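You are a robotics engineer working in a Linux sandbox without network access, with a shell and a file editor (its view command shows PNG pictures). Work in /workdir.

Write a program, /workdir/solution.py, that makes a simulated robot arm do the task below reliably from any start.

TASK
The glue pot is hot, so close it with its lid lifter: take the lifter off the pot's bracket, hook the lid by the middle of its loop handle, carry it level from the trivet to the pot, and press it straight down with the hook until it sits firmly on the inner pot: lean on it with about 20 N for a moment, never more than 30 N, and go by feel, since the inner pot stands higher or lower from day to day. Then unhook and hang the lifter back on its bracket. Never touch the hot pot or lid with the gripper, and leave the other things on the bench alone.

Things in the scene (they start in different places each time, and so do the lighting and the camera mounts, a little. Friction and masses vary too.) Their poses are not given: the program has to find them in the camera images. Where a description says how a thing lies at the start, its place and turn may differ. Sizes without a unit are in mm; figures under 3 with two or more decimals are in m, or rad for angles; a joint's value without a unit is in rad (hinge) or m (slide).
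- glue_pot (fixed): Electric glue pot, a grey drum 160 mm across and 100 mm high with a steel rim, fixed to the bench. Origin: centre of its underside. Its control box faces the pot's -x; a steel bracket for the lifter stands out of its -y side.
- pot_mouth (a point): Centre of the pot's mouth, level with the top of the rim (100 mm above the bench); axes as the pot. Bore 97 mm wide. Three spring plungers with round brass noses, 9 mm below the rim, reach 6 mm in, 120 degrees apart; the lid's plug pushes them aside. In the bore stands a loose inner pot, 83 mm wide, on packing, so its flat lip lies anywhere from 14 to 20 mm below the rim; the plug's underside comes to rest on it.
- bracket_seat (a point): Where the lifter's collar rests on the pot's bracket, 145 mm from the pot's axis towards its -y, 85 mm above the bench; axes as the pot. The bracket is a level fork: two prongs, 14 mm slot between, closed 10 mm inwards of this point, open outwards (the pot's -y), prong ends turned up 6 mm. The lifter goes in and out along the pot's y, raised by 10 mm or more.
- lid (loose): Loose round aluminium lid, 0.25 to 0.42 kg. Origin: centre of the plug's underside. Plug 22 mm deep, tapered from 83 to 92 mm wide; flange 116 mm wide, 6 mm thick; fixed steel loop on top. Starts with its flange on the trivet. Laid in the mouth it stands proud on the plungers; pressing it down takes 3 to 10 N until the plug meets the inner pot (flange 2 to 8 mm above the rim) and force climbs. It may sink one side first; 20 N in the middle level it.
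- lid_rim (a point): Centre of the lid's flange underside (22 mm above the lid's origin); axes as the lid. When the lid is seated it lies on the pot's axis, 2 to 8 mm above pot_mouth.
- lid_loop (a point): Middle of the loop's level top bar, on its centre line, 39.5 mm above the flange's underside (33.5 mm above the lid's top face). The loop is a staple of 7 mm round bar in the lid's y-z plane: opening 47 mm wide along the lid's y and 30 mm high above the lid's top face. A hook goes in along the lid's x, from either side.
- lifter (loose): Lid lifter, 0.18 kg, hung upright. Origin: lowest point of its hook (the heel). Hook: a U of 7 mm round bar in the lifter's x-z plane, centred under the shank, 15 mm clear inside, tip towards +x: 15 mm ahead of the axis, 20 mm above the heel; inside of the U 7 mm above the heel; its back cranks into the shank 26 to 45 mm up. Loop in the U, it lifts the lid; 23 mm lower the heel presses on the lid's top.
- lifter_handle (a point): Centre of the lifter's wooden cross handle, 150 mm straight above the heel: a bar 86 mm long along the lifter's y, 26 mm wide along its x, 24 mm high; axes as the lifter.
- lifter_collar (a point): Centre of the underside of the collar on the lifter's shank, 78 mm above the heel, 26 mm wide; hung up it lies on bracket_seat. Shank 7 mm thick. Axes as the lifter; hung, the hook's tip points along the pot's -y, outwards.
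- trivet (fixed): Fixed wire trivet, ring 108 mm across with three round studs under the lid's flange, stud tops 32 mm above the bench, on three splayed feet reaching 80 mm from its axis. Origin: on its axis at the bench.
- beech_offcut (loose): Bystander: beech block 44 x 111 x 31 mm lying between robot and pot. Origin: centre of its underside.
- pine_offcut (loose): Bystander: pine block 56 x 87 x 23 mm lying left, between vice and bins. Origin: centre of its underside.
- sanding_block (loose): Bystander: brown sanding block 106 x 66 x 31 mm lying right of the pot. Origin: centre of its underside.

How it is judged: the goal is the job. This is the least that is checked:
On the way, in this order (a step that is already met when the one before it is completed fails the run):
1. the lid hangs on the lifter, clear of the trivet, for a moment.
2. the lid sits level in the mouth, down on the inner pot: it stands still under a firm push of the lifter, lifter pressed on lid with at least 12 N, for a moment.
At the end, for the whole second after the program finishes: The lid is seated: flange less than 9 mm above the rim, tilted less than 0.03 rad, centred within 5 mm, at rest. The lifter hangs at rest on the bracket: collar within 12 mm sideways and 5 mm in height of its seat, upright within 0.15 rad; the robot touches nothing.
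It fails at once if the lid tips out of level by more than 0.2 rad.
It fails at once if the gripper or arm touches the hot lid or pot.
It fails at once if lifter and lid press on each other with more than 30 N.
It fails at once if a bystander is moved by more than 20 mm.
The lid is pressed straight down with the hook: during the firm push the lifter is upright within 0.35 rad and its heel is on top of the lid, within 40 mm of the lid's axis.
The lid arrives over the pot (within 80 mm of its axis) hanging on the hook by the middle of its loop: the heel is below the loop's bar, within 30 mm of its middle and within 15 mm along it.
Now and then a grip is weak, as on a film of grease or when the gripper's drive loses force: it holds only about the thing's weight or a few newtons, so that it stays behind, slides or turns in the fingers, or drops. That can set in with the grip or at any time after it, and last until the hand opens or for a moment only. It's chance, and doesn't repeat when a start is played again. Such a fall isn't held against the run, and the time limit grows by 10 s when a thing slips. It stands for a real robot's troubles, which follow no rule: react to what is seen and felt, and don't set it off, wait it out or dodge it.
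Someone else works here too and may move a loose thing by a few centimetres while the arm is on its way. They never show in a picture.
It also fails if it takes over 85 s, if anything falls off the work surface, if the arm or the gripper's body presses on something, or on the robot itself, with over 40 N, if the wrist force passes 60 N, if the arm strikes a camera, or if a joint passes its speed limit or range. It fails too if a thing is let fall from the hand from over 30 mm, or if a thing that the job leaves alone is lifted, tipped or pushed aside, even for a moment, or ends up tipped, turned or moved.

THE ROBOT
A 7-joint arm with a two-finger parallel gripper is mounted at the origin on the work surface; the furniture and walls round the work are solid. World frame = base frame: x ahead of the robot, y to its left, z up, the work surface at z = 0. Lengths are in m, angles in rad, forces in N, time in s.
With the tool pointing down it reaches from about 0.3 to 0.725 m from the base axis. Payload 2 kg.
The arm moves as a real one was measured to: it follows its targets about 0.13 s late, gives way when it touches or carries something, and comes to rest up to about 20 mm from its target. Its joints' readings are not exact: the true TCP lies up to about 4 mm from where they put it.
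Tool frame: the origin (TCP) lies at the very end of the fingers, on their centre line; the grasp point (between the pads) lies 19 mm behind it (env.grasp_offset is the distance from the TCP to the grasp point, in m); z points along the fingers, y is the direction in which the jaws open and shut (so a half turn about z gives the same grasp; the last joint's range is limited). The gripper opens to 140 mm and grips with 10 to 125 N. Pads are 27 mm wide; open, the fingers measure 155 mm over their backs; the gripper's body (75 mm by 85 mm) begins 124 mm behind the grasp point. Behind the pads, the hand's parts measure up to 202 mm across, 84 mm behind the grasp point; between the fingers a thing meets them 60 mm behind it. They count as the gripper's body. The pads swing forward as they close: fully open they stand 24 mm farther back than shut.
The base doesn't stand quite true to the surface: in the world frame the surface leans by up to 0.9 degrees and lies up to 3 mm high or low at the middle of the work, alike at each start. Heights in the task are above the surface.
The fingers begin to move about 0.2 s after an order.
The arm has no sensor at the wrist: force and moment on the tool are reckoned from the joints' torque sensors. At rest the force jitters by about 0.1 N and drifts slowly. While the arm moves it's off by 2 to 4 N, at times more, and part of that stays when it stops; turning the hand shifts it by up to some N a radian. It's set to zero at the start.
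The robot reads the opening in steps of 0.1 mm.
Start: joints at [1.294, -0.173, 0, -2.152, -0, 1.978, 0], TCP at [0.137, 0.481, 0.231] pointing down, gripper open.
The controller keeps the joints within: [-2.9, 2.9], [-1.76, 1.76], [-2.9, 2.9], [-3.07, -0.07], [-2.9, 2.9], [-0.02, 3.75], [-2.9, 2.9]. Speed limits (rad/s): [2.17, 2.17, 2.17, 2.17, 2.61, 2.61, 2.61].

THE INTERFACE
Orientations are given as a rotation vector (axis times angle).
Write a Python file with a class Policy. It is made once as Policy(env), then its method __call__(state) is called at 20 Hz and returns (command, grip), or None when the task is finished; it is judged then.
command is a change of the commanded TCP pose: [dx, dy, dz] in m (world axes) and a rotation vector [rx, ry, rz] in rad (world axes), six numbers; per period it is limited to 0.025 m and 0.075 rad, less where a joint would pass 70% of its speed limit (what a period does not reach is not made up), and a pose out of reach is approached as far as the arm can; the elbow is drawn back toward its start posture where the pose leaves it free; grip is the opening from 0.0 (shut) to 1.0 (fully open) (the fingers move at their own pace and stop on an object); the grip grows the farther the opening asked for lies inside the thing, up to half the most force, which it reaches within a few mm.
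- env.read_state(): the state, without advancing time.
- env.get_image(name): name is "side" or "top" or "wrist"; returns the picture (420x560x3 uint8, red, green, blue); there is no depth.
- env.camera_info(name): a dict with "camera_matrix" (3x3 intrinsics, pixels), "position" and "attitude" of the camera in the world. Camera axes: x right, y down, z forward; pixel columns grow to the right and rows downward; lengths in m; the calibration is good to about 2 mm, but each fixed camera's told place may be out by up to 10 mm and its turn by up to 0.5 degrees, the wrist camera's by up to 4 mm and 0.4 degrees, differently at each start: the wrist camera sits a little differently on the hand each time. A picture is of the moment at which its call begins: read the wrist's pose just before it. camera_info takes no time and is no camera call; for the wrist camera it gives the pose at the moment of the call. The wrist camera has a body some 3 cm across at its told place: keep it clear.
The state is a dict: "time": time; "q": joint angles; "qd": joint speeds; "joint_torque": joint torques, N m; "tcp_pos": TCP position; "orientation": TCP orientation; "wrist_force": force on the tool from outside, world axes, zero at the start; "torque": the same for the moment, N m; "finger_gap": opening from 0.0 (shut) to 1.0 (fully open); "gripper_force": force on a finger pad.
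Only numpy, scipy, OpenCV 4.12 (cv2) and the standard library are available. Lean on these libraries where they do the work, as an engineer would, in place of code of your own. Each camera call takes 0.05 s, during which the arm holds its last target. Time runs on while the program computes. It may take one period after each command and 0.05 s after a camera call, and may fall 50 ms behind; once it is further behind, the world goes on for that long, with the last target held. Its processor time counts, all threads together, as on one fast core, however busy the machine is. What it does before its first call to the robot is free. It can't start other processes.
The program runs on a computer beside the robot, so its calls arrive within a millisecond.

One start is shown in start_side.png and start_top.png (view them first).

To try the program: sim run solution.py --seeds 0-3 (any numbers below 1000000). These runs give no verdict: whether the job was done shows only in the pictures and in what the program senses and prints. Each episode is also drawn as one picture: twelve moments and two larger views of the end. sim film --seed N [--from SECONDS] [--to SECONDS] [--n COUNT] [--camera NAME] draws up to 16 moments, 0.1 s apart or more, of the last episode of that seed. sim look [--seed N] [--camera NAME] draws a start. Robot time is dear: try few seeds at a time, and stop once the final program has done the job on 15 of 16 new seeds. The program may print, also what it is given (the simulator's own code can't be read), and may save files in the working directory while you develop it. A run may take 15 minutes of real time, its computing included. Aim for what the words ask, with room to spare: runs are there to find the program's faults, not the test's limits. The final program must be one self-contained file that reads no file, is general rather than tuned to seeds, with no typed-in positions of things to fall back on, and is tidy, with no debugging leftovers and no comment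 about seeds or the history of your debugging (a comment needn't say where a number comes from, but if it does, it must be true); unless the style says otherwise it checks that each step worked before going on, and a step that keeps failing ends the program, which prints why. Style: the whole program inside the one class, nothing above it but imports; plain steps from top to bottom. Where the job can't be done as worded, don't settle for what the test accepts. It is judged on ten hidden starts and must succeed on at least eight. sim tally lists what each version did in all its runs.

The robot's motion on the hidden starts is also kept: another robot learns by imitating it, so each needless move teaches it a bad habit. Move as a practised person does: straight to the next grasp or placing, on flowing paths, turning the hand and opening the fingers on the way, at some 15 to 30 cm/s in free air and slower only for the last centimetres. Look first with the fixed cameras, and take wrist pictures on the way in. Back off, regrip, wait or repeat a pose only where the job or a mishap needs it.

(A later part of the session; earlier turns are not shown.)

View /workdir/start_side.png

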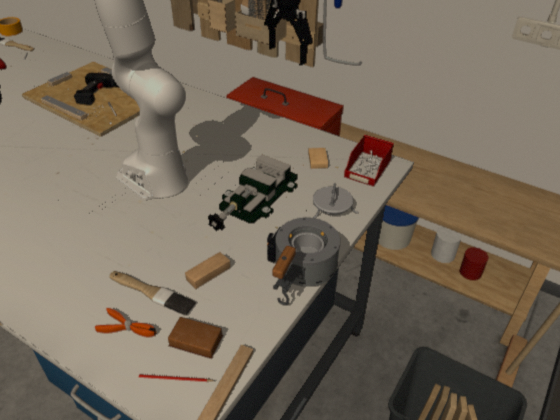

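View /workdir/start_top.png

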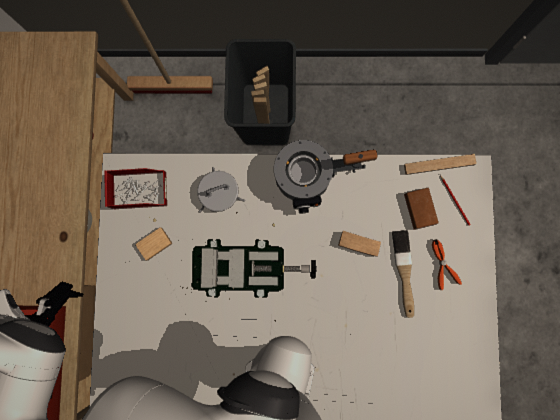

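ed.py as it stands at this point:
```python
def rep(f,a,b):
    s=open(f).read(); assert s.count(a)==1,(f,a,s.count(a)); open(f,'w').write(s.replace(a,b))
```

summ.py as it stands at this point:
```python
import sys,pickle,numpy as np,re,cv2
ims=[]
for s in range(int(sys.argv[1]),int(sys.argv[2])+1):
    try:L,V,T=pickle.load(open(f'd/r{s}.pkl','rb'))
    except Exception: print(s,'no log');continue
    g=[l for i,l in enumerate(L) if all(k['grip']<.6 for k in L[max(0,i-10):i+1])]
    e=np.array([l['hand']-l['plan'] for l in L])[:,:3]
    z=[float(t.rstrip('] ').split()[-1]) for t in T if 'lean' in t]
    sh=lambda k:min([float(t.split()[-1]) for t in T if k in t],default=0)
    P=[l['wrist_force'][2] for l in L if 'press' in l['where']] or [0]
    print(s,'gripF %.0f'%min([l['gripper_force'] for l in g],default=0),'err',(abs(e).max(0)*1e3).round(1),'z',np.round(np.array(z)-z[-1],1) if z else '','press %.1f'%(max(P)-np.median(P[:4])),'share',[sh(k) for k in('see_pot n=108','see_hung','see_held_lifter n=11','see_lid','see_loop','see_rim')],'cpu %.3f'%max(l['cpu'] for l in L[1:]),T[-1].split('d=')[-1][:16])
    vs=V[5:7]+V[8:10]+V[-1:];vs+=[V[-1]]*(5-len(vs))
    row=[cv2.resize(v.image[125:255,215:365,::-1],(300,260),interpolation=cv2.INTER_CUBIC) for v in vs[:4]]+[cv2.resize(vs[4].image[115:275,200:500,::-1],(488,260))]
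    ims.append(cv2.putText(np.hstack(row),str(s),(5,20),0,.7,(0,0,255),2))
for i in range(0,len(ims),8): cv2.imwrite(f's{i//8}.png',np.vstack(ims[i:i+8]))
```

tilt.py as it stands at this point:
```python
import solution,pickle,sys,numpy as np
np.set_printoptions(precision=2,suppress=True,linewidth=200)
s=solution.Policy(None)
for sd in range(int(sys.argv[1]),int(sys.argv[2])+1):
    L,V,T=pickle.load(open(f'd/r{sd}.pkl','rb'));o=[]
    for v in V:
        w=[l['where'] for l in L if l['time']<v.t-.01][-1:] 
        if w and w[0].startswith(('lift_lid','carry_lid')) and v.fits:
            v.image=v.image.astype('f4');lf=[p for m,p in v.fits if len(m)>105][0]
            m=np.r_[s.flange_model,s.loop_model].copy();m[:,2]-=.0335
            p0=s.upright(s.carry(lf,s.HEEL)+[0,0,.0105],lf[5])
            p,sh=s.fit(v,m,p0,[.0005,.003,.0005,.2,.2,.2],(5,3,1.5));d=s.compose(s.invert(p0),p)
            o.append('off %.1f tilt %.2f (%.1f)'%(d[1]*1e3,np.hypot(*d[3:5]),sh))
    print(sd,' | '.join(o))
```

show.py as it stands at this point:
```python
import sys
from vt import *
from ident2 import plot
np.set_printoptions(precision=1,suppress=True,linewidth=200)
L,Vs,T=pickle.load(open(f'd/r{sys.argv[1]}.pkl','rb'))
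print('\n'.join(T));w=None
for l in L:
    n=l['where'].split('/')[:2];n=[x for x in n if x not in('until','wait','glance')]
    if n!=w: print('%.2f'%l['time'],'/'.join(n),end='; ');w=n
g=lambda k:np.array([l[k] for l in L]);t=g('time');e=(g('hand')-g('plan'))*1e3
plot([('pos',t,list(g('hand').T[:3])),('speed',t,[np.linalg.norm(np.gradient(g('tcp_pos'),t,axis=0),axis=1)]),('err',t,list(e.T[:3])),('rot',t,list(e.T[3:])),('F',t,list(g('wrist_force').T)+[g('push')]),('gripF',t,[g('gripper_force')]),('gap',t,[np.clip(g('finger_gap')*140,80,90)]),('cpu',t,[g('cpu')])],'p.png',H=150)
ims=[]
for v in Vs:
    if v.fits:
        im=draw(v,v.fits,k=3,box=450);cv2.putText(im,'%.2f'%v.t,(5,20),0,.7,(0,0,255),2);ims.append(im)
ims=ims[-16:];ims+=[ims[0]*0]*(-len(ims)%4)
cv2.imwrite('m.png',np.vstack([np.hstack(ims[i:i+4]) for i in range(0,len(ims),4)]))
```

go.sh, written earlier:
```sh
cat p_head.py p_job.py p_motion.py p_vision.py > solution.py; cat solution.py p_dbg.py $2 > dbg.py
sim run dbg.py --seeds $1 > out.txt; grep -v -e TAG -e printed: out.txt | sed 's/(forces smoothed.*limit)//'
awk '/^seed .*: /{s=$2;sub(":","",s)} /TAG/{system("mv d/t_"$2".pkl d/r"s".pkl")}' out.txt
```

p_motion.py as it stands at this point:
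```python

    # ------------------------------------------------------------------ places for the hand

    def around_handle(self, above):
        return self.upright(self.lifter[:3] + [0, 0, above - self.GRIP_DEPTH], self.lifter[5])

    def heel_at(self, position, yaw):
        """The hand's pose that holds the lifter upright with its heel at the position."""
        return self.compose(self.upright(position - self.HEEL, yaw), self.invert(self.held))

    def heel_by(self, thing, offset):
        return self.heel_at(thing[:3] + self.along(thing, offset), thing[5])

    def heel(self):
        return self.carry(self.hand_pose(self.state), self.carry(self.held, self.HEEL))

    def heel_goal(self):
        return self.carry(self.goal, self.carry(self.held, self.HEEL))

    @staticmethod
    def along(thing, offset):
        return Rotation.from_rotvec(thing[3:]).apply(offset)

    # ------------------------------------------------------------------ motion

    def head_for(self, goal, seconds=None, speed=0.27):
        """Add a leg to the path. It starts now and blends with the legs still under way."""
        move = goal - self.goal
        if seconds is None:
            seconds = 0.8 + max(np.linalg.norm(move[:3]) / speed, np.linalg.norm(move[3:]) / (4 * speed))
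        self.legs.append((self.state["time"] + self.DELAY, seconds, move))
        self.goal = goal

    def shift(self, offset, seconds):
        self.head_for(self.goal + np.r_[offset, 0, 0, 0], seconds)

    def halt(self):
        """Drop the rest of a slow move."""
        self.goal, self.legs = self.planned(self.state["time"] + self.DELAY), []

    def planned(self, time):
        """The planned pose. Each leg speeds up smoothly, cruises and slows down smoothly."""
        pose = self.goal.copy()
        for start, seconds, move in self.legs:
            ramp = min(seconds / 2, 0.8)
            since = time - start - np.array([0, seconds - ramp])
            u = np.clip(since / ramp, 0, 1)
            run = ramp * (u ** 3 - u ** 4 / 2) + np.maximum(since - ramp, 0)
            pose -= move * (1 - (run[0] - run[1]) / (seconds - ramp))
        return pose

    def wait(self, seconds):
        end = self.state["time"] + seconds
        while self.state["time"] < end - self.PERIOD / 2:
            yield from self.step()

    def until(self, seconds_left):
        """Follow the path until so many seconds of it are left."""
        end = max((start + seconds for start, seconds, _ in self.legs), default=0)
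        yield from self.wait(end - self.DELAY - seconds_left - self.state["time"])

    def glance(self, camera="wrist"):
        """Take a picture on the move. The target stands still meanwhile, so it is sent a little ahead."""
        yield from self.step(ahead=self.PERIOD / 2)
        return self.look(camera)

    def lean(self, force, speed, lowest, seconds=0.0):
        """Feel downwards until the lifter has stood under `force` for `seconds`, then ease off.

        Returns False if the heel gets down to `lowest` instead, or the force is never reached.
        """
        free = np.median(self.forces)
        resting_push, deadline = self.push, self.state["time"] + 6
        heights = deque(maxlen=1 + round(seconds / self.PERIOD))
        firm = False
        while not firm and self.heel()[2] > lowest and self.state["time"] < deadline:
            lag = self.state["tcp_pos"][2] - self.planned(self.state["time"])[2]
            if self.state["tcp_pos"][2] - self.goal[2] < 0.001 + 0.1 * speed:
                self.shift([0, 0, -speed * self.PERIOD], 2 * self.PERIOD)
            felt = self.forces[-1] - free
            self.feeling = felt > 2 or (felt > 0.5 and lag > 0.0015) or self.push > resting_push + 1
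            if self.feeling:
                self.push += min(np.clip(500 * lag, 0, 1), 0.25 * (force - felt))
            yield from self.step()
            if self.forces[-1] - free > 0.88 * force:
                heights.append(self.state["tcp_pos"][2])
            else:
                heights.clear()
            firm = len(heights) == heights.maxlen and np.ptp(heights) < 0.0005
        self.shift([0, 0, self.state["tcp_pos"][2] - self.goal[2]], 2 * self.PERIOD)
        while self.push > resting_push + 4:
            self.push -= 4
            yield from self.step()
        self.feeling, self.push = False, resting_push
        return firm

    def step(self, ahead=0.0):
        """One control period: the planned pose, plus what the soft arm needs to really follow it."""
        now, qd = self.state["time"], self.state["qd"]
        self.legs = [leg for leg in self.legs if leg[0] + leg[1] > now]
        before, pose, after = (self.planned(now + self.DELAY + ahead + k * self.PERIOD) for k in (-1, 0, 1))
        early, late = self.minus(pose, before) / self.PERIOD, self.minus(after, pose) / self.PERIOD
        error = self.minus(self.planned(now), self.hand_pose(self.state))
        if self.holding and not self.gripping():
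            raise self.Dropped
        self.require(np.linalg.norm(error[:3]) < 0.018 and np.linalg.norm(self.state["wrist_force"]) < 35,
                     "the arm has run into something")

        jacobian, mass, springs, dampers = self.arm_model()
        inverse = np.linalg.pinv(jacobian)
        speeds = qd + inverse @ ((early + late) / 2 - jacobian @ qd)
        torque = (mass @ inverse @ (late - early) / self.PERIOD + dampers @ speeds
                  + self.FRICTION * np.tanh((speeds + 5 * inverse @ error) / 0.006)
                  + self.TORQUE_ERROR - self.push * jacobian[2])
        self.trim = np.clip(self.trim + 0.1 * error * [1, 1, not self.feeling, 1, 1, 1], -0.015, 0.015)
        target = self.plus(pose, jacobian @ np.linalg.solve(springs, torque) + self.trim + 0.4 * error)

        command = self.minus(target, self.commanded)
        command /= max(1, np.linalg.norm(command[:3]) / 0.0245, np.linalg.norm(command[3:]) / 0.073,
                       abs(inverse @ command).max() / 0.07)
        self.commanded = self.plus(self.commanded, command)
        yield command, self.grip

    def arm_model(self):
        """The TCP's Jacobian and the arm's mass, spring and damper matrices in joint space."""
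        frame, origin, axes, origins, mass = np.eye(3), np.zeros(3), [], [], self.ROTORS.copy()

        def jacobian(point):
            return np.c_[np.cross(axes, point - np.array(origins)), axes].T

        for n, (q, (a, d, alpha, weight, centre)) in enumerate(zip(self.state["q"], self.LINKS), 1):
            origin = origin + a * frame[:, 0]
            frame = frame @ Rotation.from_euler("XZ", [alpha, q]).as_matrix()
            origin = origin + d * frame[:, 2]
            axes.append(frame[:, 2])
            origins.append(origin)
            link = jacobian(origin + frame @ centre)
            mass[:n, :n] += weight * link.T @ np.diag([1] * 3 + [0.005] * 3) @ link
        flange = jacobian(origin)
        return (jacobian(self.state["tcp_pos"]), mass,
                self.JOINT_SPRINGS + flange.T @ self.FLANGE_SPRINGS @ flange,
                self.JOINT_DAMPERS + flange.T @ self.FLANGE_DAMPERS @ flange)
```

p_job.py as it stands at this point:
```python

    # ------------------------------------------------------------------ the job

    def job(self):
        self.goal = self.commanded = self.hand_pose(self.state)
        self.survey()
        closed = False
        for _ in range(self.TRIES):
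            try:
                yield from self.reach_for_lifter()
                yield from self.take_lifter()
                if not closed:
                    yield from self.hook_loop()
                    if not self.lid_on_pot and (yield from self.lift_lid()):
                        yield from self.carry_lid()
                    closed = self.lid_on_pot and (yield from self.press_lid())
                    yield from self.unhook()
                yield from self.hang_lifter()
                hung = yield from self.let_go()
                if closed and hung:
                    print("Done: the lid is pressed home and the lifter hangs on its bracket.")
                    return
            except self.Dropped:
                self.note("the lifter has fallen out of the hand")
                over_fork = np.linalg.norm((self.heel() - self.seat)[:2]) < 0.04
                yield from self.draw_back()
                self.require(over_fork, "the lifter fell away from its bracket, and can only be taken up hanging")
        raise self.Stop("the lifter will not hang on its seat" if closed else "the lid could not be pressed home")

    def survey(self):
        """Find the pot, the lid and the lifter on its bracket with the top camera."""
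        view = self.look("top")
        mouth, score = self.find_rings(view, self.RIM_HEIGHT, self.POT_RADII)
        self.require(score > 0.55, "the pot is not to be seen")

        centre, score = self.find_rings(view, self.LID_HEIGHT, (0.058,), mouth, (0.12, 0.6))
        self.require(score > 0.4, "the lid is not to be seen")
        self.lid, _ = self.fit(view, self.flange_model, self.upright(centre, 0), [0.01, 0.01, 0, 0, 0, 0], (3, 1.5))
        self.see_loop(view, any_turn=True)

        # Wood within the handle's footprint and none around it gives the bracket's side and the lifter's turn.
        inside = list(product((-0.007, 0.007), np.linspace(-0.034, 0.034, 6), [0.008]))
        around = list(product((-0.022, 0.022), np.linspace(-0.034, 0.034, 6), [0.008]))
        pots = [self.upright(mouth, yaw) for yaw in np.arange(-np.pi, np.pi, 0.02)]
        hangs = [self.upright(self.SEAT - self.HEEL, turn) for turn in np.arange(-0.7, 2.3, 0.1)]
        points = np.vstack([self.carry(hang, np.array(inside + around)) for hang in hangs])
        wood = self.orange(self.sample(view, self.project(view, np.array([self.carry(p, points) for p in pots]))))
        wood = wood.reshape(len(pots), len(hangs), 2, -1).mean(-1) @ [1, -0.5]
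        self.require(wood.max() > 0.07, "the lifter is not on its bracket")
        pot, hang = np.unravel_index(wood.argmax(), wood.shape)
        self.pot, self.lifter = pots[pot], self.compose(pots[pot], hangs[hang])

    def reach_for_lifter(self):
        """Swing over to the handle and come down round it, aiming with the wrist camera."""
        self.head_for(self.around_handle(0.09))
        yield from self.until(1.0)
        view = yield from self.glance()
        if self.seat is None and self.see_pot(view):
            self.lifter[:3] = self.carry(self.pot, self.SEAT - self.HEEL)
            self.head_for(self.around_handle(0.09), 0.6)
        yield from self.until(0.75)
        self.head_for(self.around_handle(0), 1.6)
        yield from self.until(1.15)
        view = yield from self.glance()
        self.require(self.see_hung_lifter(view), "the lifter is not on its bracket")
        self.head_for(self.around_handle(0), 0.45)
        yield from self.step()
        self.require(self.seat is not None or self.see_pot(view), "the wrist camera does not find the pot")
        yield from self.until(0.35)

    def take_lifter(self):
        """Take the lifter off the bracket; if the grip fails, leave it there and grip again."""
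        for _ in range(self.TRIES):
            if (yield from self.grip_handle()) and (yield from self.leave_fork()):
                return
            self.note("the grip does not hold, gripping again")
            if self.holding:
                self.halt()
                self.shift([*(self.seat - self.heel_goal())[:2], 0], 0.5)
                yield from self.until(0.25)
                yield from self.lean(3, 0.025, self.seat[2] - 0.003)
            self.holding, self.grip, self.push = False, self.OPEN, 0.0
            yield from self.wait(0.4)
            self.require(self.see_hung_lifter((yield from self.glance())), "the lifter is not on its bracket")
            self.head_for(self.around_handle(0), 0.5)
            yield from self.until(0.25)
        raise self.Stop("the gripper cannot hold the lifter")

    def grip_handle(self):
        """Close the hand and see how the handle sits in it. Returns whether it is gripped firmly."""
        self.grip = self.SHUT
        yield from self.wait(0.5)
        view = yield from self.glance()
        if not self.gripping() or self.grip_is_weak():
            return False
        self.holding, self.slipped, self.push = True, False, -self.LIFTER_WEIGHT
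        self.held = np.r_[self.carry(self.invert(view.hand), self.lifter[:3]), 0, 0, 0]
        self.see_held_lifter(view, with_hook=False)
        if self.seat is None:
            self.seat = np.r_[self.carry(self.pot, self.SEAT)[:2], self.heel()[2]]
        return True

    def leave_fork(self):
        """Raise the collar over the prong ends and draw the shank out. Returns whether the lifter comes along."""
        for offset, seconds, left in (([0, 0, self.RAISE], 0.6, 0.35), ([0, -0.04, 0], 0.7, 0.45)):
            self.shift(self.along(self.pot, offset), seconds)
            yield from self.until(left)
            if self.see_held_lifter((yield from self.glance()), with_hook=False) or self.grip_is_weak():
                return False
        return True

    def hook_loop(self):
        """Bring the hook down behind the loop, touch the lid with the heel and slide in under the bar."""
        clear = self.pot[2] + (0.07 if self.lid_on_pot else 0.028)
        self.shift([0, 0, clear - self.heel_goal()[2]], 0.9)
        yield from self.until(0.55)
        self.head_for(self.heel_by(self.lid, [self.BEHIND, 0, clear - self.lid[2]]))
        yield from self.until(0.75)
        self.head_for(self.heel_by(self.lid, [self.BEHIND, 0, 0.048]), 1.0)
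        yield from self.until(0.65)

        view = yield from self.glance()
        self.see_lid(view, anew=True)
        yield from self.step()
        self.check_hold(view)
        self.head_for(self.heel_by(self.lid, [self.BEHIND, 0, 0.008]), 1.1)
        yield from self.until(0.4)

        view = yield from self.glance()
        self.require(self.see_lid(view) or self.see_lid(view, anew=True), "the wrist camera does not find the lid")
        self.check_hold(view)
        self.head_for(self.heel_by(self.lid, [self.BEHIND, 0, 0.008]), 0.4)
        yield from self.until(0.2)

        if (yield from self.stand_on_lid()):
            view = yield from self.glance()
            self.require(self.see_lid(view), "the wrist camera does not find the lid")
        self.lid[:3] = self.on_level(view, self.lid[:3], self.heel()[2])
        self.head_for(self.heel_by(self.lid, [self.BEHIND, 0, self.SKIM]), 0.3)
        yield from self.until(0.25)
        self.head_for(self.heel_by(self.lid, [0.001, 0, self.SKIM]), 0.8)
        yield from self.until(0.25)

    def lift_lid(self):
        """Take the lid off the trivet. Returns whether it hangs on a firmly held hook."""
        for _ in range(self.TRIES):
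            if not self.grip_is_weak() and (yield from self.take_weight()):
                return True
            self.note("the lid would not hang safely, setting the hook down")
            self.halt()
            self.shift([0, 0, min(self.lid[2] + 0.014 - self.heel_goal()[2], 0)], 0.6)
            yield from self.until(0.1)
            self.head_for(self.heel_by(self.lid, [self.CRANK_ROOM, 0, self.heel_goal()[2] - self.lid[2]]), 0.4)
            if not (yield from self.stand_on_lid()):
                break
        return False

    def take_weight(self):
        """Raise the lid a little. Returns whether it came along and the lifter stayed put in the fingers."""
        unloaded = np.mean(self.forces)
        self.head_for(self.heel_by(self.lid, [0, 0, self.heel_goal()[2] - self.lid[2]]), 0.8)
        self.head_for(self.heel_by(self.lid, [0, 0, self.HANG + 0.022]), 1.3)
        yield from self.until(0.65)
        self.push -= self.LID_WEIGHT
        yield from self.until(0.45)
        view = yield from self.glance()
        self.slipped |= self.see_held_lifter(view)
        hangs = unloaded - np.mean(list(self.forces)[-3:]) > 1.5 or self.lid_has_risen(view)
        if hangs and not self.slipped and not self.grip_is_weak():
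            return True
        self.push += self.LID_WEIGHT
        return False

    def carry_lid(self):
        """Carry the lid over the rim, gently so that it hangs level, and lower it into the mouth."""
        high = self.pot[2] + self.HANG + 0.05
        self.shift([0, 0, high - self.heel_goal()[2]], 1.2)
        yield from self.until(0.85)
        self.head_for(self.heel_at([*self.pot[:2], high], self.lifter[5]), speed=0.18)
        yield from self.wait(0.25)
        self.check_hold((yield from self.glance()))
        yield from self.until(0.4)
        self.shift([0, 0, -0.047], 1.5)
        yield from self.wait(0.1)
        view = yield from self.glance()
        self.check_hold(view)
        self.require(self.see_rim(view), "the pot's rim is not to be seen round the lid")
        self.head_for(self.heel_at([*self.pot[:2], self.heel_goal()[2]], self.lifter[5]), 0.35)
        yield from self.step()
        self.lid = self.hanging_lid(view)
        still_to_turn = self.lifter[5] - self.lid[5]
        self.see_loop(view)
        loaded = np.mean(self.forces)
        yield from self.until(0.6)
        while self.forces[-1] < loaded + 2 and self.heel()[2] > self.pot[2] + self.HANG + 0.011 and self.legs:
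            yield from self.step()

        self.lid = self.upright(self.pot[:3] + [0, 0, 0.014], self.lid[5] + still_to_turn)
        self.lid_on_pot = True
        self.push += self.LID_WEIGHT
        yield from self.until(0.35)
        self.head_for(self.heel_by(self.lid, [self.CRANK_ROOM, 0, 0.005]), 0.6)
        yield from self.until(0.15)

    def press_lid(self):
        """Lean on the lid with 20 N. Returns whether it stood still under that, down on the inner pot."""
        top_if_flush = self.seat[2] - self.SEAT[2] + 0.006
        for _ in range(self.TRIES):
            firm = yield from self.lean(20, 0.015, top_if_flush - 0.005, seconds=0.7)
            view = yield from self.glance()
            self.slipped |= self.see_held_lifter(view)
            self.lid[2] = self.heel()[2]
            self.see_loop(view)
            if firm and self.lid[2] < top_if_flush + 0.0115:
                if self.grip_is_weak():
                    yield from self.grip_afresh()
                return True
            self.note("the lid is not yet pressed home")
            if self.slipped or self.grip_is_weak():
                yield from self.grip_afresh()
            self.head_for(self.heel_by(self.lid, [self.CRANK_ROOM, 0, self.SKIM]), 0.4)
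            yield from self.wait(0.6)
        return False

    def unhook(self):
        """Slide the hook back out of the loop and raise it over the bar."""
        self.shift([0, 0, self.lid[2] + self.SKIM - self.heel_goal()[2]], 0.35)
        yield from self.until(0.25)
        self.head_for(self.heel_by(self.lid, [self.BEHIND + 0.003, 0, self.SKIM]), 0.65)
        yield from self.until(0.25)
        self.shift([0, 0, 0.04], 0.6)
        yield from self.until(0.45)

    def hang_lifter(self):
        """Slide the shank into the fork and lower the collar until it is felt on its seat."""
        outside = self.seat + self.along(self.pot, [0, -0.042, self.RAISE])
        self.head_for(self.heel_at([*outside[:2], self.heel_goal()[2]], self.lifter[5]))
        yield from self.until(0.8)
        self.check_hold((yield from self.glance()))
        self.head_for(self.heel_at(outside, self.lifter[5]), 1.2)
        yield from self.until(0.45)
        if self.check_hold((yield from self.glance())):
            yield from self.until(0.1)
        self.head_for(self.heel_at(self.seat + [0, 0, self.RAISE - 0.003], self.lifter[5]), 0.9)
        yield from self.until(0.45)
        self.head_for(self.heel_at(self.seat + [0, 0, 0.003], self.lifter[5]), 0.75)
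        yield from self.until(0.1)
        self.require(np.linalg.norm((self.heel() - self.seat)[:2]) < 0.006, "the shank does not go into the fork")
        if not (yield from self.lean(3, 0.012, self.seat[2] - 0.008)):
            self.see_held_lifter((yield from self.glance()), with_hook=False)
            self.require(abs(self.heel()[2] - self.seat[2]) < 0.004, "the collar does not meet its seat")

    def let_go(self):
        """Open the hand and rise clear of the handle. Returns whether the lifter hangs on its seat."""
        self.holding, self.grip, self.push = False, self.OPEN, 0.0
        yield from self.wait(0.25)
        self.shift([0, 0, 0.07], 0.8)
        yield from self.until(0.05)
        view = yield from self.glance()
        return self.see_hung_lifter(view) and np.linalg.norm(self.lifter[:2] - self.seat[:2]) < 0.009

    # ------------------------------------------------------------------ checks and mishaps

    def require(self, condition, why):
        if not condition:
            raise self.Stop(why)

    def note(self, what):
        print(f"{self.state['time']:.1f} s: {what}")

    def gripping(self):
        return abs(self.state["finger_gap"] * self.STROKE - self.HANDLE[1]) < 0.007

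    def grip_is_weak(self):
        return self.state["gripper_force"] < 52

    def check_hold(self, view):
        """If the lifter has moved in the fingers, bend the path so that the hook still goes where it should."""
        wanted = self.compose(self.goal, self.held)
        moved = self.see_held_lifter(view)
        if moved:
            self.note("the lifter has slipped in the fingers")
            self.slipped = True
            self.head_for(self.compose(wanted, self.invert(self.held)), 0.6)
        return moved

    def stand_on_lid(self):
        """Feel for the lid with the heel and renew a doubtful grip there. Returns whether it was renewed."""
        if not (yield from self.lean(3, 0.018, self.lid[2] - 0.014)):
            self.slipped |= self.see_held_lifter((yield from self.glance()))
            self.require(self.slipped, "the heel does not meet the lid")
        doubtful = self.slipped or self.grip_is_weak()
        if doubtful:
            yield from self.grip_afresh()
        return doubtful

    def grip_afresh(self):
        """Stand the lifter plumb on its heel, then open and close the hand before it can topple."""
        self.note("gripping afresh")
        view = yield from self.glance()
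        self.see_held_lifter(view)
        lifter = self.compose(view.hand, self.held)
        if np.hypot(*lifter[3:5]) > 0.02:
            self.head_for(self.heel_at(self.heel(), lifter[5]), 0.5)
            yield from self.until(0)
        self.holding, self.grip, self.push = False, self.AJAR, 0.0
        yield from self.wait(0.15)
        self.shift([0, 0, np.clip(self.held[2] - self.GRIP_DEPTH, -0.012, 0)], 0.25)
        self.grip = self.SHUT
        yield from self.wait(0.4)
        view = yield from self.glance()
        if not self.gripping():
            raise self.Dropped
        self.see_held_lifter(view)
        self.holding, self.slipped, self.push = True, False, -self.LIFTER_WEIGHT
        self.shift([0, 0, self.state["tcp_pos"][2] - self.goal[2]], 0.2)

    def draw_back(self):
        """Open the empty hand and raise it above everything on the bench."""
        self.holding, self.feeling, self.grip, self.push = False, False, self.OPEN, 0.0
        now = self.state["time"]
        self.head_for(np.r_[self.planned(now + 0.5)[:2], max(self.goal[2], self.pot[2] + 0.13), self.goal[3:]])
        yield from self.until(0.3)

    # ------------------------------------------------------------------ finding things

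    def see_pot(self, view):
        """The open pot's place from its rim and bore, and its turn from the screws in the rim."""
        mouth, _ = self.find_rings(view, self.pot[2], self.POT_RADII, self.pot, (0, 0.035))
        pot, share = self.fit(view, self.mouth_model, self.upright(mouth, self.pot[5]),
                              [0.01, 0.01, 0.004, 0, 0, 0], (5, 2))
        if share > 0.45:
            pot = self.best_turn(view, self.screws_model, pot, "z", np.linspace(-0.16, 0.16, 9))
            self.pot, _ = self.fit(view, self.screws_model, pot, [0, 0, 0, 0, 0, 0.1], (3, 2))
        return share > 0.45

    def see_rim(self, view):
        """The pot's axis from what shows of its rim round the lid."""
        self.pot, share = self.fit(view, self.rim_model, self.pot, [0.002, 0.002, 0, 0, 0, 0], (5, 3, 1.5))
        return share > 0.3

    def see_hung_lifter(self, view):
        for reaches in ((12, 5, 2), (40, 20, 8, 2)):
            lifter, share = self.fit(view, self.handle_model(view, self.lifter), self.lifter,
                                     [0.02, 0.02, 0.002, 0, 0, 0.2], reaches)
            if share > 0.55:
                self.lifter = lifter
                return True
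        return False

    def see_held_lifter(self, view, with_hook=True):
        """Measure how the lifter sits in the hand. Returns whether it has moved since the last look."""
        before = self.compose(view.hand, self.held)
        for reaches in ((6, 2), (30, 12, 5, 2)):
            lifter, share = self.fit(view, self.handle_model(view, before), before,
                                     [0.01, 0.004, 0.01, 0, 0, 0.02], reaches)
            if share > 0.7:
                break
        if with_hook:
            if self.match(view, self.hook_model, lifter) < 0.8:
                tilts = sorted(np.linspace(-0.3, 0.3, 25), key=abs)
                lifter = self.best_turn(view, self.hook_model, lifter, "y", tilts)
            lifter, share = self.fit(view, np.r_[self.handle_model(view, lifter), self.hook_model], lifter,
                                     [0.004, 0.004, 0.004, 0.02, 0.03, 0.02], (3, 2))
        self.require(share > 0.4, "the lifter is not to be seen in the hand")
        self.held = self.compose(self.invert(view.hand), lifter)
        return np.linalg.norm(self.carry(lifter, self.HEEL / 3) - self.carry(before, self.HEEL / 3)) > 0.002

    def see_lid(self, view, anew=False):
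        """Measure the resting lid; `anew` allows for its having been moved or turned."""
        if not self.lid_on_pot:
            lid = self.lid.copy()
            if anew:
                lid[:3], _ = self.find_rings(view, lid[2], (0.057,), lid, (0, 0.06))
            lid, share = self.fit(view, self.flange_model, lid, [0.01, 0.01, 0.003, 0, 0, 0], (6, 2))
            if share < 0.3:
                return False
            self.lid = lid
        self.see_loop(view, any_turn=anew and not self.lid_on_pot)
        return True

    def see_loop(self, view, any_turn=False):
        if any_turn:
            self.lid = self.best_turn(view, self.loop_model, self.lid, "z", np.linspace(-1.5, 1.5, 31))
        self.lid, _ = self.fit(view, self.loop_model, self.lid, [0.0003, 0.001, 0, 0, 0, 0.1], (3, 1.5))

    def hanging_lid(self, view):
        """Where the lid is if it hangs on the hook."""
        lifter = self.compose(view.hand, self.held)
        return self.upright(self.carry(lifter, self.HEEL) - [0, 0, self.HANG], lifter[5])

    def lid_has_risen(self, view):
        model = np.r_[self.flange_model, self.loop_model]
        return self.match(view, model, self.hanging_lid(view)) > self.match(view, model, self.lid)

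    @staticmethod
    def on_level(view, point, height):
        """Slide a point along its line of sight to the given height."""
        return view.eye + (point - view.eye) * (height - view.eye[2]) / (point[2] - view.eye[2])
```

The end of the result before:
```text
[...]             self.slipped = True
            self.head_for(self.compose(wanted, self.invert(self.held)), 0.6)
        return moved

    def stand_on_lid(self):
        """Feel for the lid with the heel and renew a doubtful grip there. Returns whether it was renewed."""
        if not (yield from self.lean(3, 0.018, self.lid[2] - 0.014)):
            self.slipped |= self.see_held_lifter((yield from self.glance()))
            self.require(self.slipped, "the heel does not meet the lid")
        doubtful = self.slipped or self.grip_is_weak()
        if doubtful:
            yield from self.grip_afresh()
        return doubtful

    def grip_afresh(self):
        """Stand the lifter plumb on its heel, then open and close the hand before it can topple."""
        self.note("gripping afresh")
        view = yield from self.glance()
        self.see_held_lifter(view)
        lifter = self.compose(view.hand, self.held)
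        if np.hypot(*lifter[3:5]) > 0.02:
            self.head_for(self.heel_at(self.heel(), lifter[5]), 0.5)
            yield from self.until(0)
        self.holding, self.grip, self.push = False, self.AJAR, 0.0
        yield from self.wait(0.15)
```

```bash
cd /workdir; python3 - <<'E'
from ed import rep
rep('p_motion.py','lowest, seconds=0.0)','lowest, seconds=0.05)')
rep('p_job.py','top_if_flush + 0.0115','top_if_flush + 0.010')
rep('p_job.py','''        inside = list(''','''        # Of the two turns that look alike, the one with the hook's tip towards the pot's -x or -y is taken.
        inside = list(''')
E
bash go.sh 27-29; python3 summ.py 27 29; python3 tilt.py 27 29; python3 show.py 27 | tail -1
```

View /workdir/p.png

```text
seed 27: ran (24.68 s, 0.08 s of it while the program computed)
  peaks : {'wrist_N': 17.86, 'joint_speed': 0.35}
    Done: the lid is pressed home and the lifter hangs on its bracket.
seed 28: ran (24.43 s, 0.08 s of it while the program computed)
  peaks : {'wrist_N': 19.85, 'joint_speed': 0.32}
    Done: the lid is pressed home and the lifter hangs on its bracket.
seed 29: ran (23.48 s, 0.08 s of it while the program computed)
  peaks : {'wrist_N': 18.66, 'joint_speed': 0.33}
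    Done: the lid is pressed home and the lifter hangs on its bracket.
seed 27 drawn, picture: /workdir/pics/film_48_27.png
seed 28 drawn, picture: /workdir/pics/film_48_28.png
seed 29 drawn, picture: /workdir/pics/film_48_29.png
3 run
27 gripF 67 err [2.5 3.5 3.2] z [ 28.6 106.1   0. ] press 19.4 share [0.83, 1.0, 0.86, 0.81, 0.52, 0.67] cpu 0.046 [-0.6  0.4  0.3 
28 gripF 67 err [2.5 3.5 3. ] z [ 29.8 101.2   0. ] press 19.7 share [0.83, 0.97, 0.88, 0.66, 0.47, 0.7] cpu 0.041 [-0.8  0.7  0.4 
29 gripF 67 err [2.6 3.3 3.8] z [ 30.5 102.    0. ] press 19.3 share [0.62, 0.97, 0.87, 0.59, 0.53, 0.72] cpu 0.052 [-0.8 -0.   1.3 
27 off -0.3 tilt 0.04 (0.6) | off -0.2 tilt 0.03 (0.6) | off -0.9 tilt 0.02 (0.5)
28 off 0.8 tilt 0.04 (0.6) | off 0.8 tilt 0.02 (0.5) | off 0.2 tilt 0.03 (0.5)
29 off -0.0 tilt 0.03 (0.5) | off 0.6 tilt 0.01 (0.5) | off -0.6 tilt 0.02 (0.4)
0.05 reach_for_lifter; 4.48 take_lifter/grip_handle; 5.08 take_lifter/leave_fork; 5.78 hook_loop; 9.48 hook_loop/stand_on_lid; 9.98 hook_loop; 10.58 lift_lid/take_weight; 11.53 carry_lid; 15.78 press_lid/lean; 18.03 press_lid; 18.13 unhook; 18.78 hang_lifter; 21.53 hang_lifter/lean; 22.28 let_go; 23.38 ;
```

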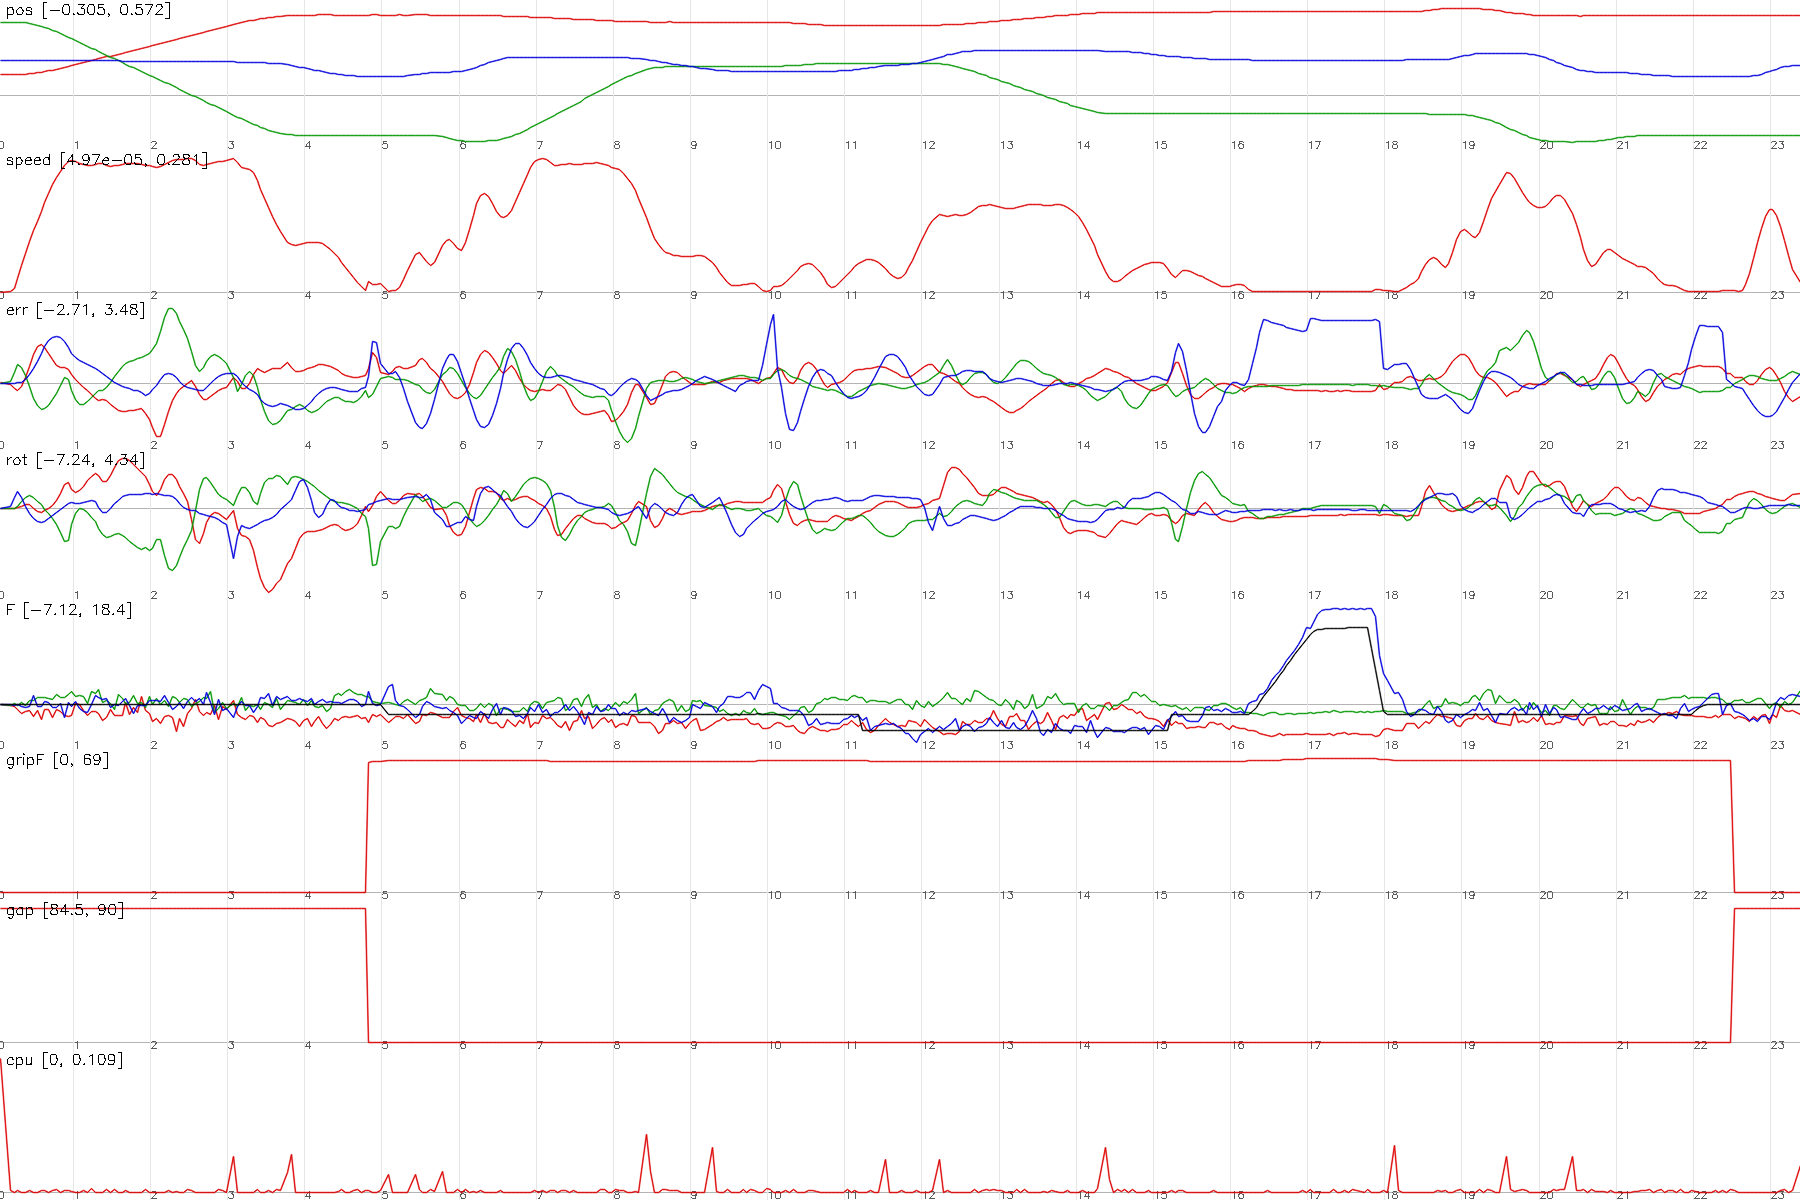

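```bash
cd /workdir; sim run solution.py --seeds 1000-1015 > fin.txt; grep -v -e printed: -e drawn fin.txt | sed 's/(forces smoothed.*limit)//'; cat > ends.py <<'E'
import cv2,re,numpy as np
ims=[]
for s,f in re.findall(r'seed (\d+) drawn, picture: (\S+)',open('fin.txt').read()):
    im=cv2.imread(f)[675:];ims.append(cv2.putText(np.hstack([im[110:310,210:530],im[130:330,720:1120]]),s,(5,20),0,.7,(0,0,255),2))
cv2.imwrite('m.png',np.vstack([np.hstack(ims[i:i+2]) for i in range(0,16,2)]))
E
python3 ends.py
```

View /workdir/m.png

```text
seed 1000: ran (24.24 s, 0.09 s of it while the program computed)
  peaks : {'wrist_N': 22.06, 'joint_speed': 0.39}
    Done: the lid is pressed home and the lifter hangs on its bracket.
seed 1001: ran (25.63 s, 0.08 s of it while the program computed)
  peaks : {'wrist_N': 19.28, 'joint_speed': 0.35}
    Done: the lid is pressed home and the lifter hangs on its bracket.
seed 1002: ran (26.95 s, 0.1 s of it while the program computed)
  peaks : {'wrist_N': 16.99, 'joint_speed': 0.35}
    5.6 s: the grip does not hold, gripping again
    Done: the lid is pressed home and the lifter hangs on its bracket.
seed 1003: ran (23.38 s, 0.08 s of it while the program computed)
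  peaks : {'wrist_N': 18.75, 'joint_speed': 0.31}
    Done: the lid is pressed home and the lifter hangs on its bracket.
seed 1004: ran (23.47 s, 0.07 s of it while the program computed)
  peaks : {'wrist_N': 16.91, 'joint_speed': 0.31}
    Done: the lid is pressed home and the lifter hangs on its bracket.
seed 1005: ran (23.59 s, 0.09 s of it while the program computed)
  peaks : {'wrist_N': 17.23, 'joint_speed': 0.32}
    Done: the lid is pressed home and the lifter hangs on its bracket.
seed 1006: ran (24.15 s, 0.1 s of it while the program computed)
  peaks : {'wrist_N': 19.11, 'joint_speed': 0.29}
    Done: the lid is pressed home and the lifter hangs on its bracket.
seed 1007: ran (23.59 s, 0.09 s of it while the program computed)
  peaks : {'wrist_N': 18.69, 'joint_speed': 0.28}
    Done: the lid is pressed home and the lifter hangs on its bracket.
seed 1008: ran (24.23 s, 0.08 s of it while the program computed)
  peaks : {'wrist_N': 19.2, 'joint_speed': 0.25}
    Done: the lid is pressed home and the lifter hangs on its bracket.
seed 1009: ran (24.99 s, 0.09 s of it while the program computed)
  peaks : {'wrist_N': 19.25, 'joint_speed': 0.34}
    Done: the lid is pressed home and the lifter hangs on its bracket.
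seed 1010: ran (23.78 s, 0.08 s of it while the program computed)
  peaks : {'wrist_N': 19.2, 'joint_speed': 0.34}
    Done: the lid is pressed home and the lifter hangs on its bracket.
seed 1011: ran (24.04 s, 0.09 s of it while the program computed)
  peaks : {'wrist_N': 16.87, 'joint_speed': 0.27}
    Done: the lid is pressed home and the lifter hangs on its bracket.
seed 1012: ran (24.03 s, 0.08 s of it while the program computed)
  peaks : {'wrist_N': 17.99, 'joint_speed': 0.3}
    Done: the lid is pressed home and the lifter hangs on its bracket.
seed 1013: ran (24.98 s, 0.08 s of it while the program computed)
  peaks : {'wrist_N': 17.96, 'joint_speed': 0.34}
    Done: the lid is pressed home and the lifter hangs on its bracket.
seed 1014: ran (23.64 s, 0.09 s of it while the program computed)
  peaks : {'wrist_N': 17.87, 'joint_speed': 0.37}
    Done: the lid is pressed home and the lifter hangs on its bracket.
seed 1015: ran (23.53 s, 0.08 s of it while the program computed)
  peaks : {'wrist_N': 18.05, 'joint_speed': 0.32}
    Done: the lid is pressed home and the lifter hangs on its bracket.
16 run
```

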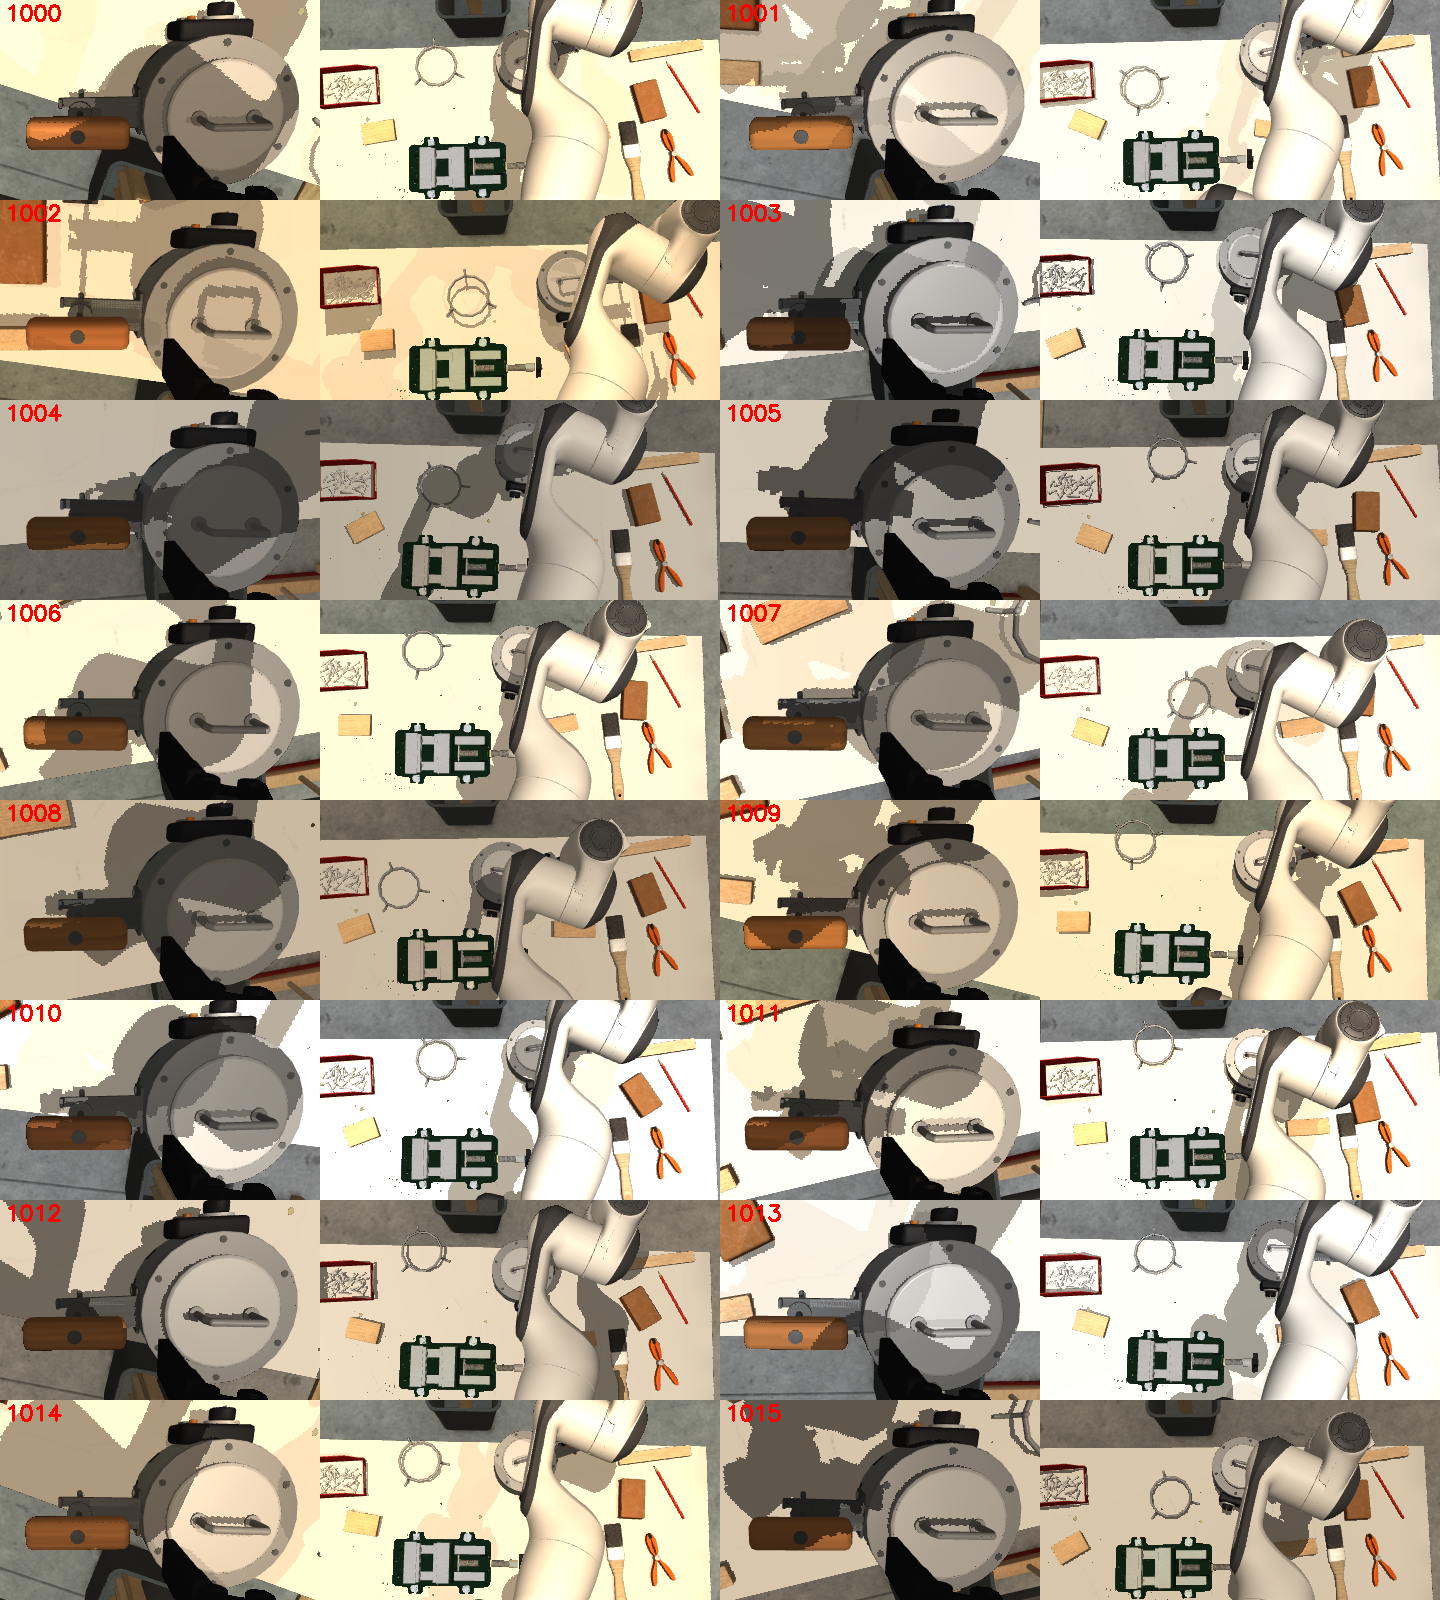

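```bash
cd /workdir; sim tally; mkdir -p dev; for f in *; do case $f in solution.py|start_*|pics|dev) ;; *) mv $f dev/;; esac; done; ls; wc -l solution.py; grep -n -i -E 'seed|pickle|open\(|debug' solution.py; grep -n -E '^[^ ]' solution.py
```

```text
versions 1-5: 28 runs
version 6, dbg.py: 8 runs, on seeds 11-18; peak wrist force 19 N, highest fall 0 mm, largest shift of a thing to be left alone 0 mm
version 7, dbg.py: 1 runs, on seeds 20; peak wrist force 18 N, highest fall 0 mm, largest shift of a thing to be left alone 0 mm
version 8, dbg.py: 1 runs, on seeds 21; peak wrist force 19 N, highest fall 0 mm, largest shift of a thing to be left alone 0 mm
version 9, dbg.py: 1 runs, on seeds 22; peak wrist force 18 N, highest fall 0 mm, largest shift of a thing to be left alone 0 mm
version 10, dbg.py: 1 runs, on seeds 23; peak wrist force 7 N, highest fall 1164 mm, largest shift of a thing to be left alone 0 mm
version 11, dbg.py: 1 runs, on seeds 24; peak wrist force 19 N, highest fall 2 mm, largest shift of a thing to be left alone 0 mm
version 12, dbg.py: 1 runs, on seeds 25; peak wrist force 14 N, highest fall 2 mm, largest shift of a thing to be left alone 0 mm
version 13, dbg.py: 1 runs, on seeds 23; peak wrist force 18 N, highest fall 2 mm, largest shift of a thing to be left alone 0 mm
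version 14, dbg.py: 1 runs, on seeds 25; peak wrist force 18 N, highest fall 2 mm, largest shift of a thing to be left alone 0 mm
version 15, dbg.py: 1 runs, on seeds 26; peak wrist force 17 N, highest fall 1 mm, largest shift of a thing to be left alone 0 mm
version 16, dbg.py: 3 runs, on seeds 27-29; peak wrist force 20 N, highest fall 0 mm, largest shift of a thing to be left alone 0 mm
version 17, solution.py as it stands: 16 runs, on seeds 1000-1015; peak wrist force 22 N, highest fall 0 mm, largest shift of a thing to be left alone 0 mm
dev
pics
solution.py
start_side.png
start_top.png
811 solution.py
1:from collections import deque
2:from itertools import product
3:from types import SimpleNamespace
5:import cv2
6:import numpy as np
7:from scipy.ndimage import gaussian_filter1d, maximum_filter1d
8:from scipy.optimize import least_squares
9:from scipy.spatial.transform import Rotation
12:class Policy:
```

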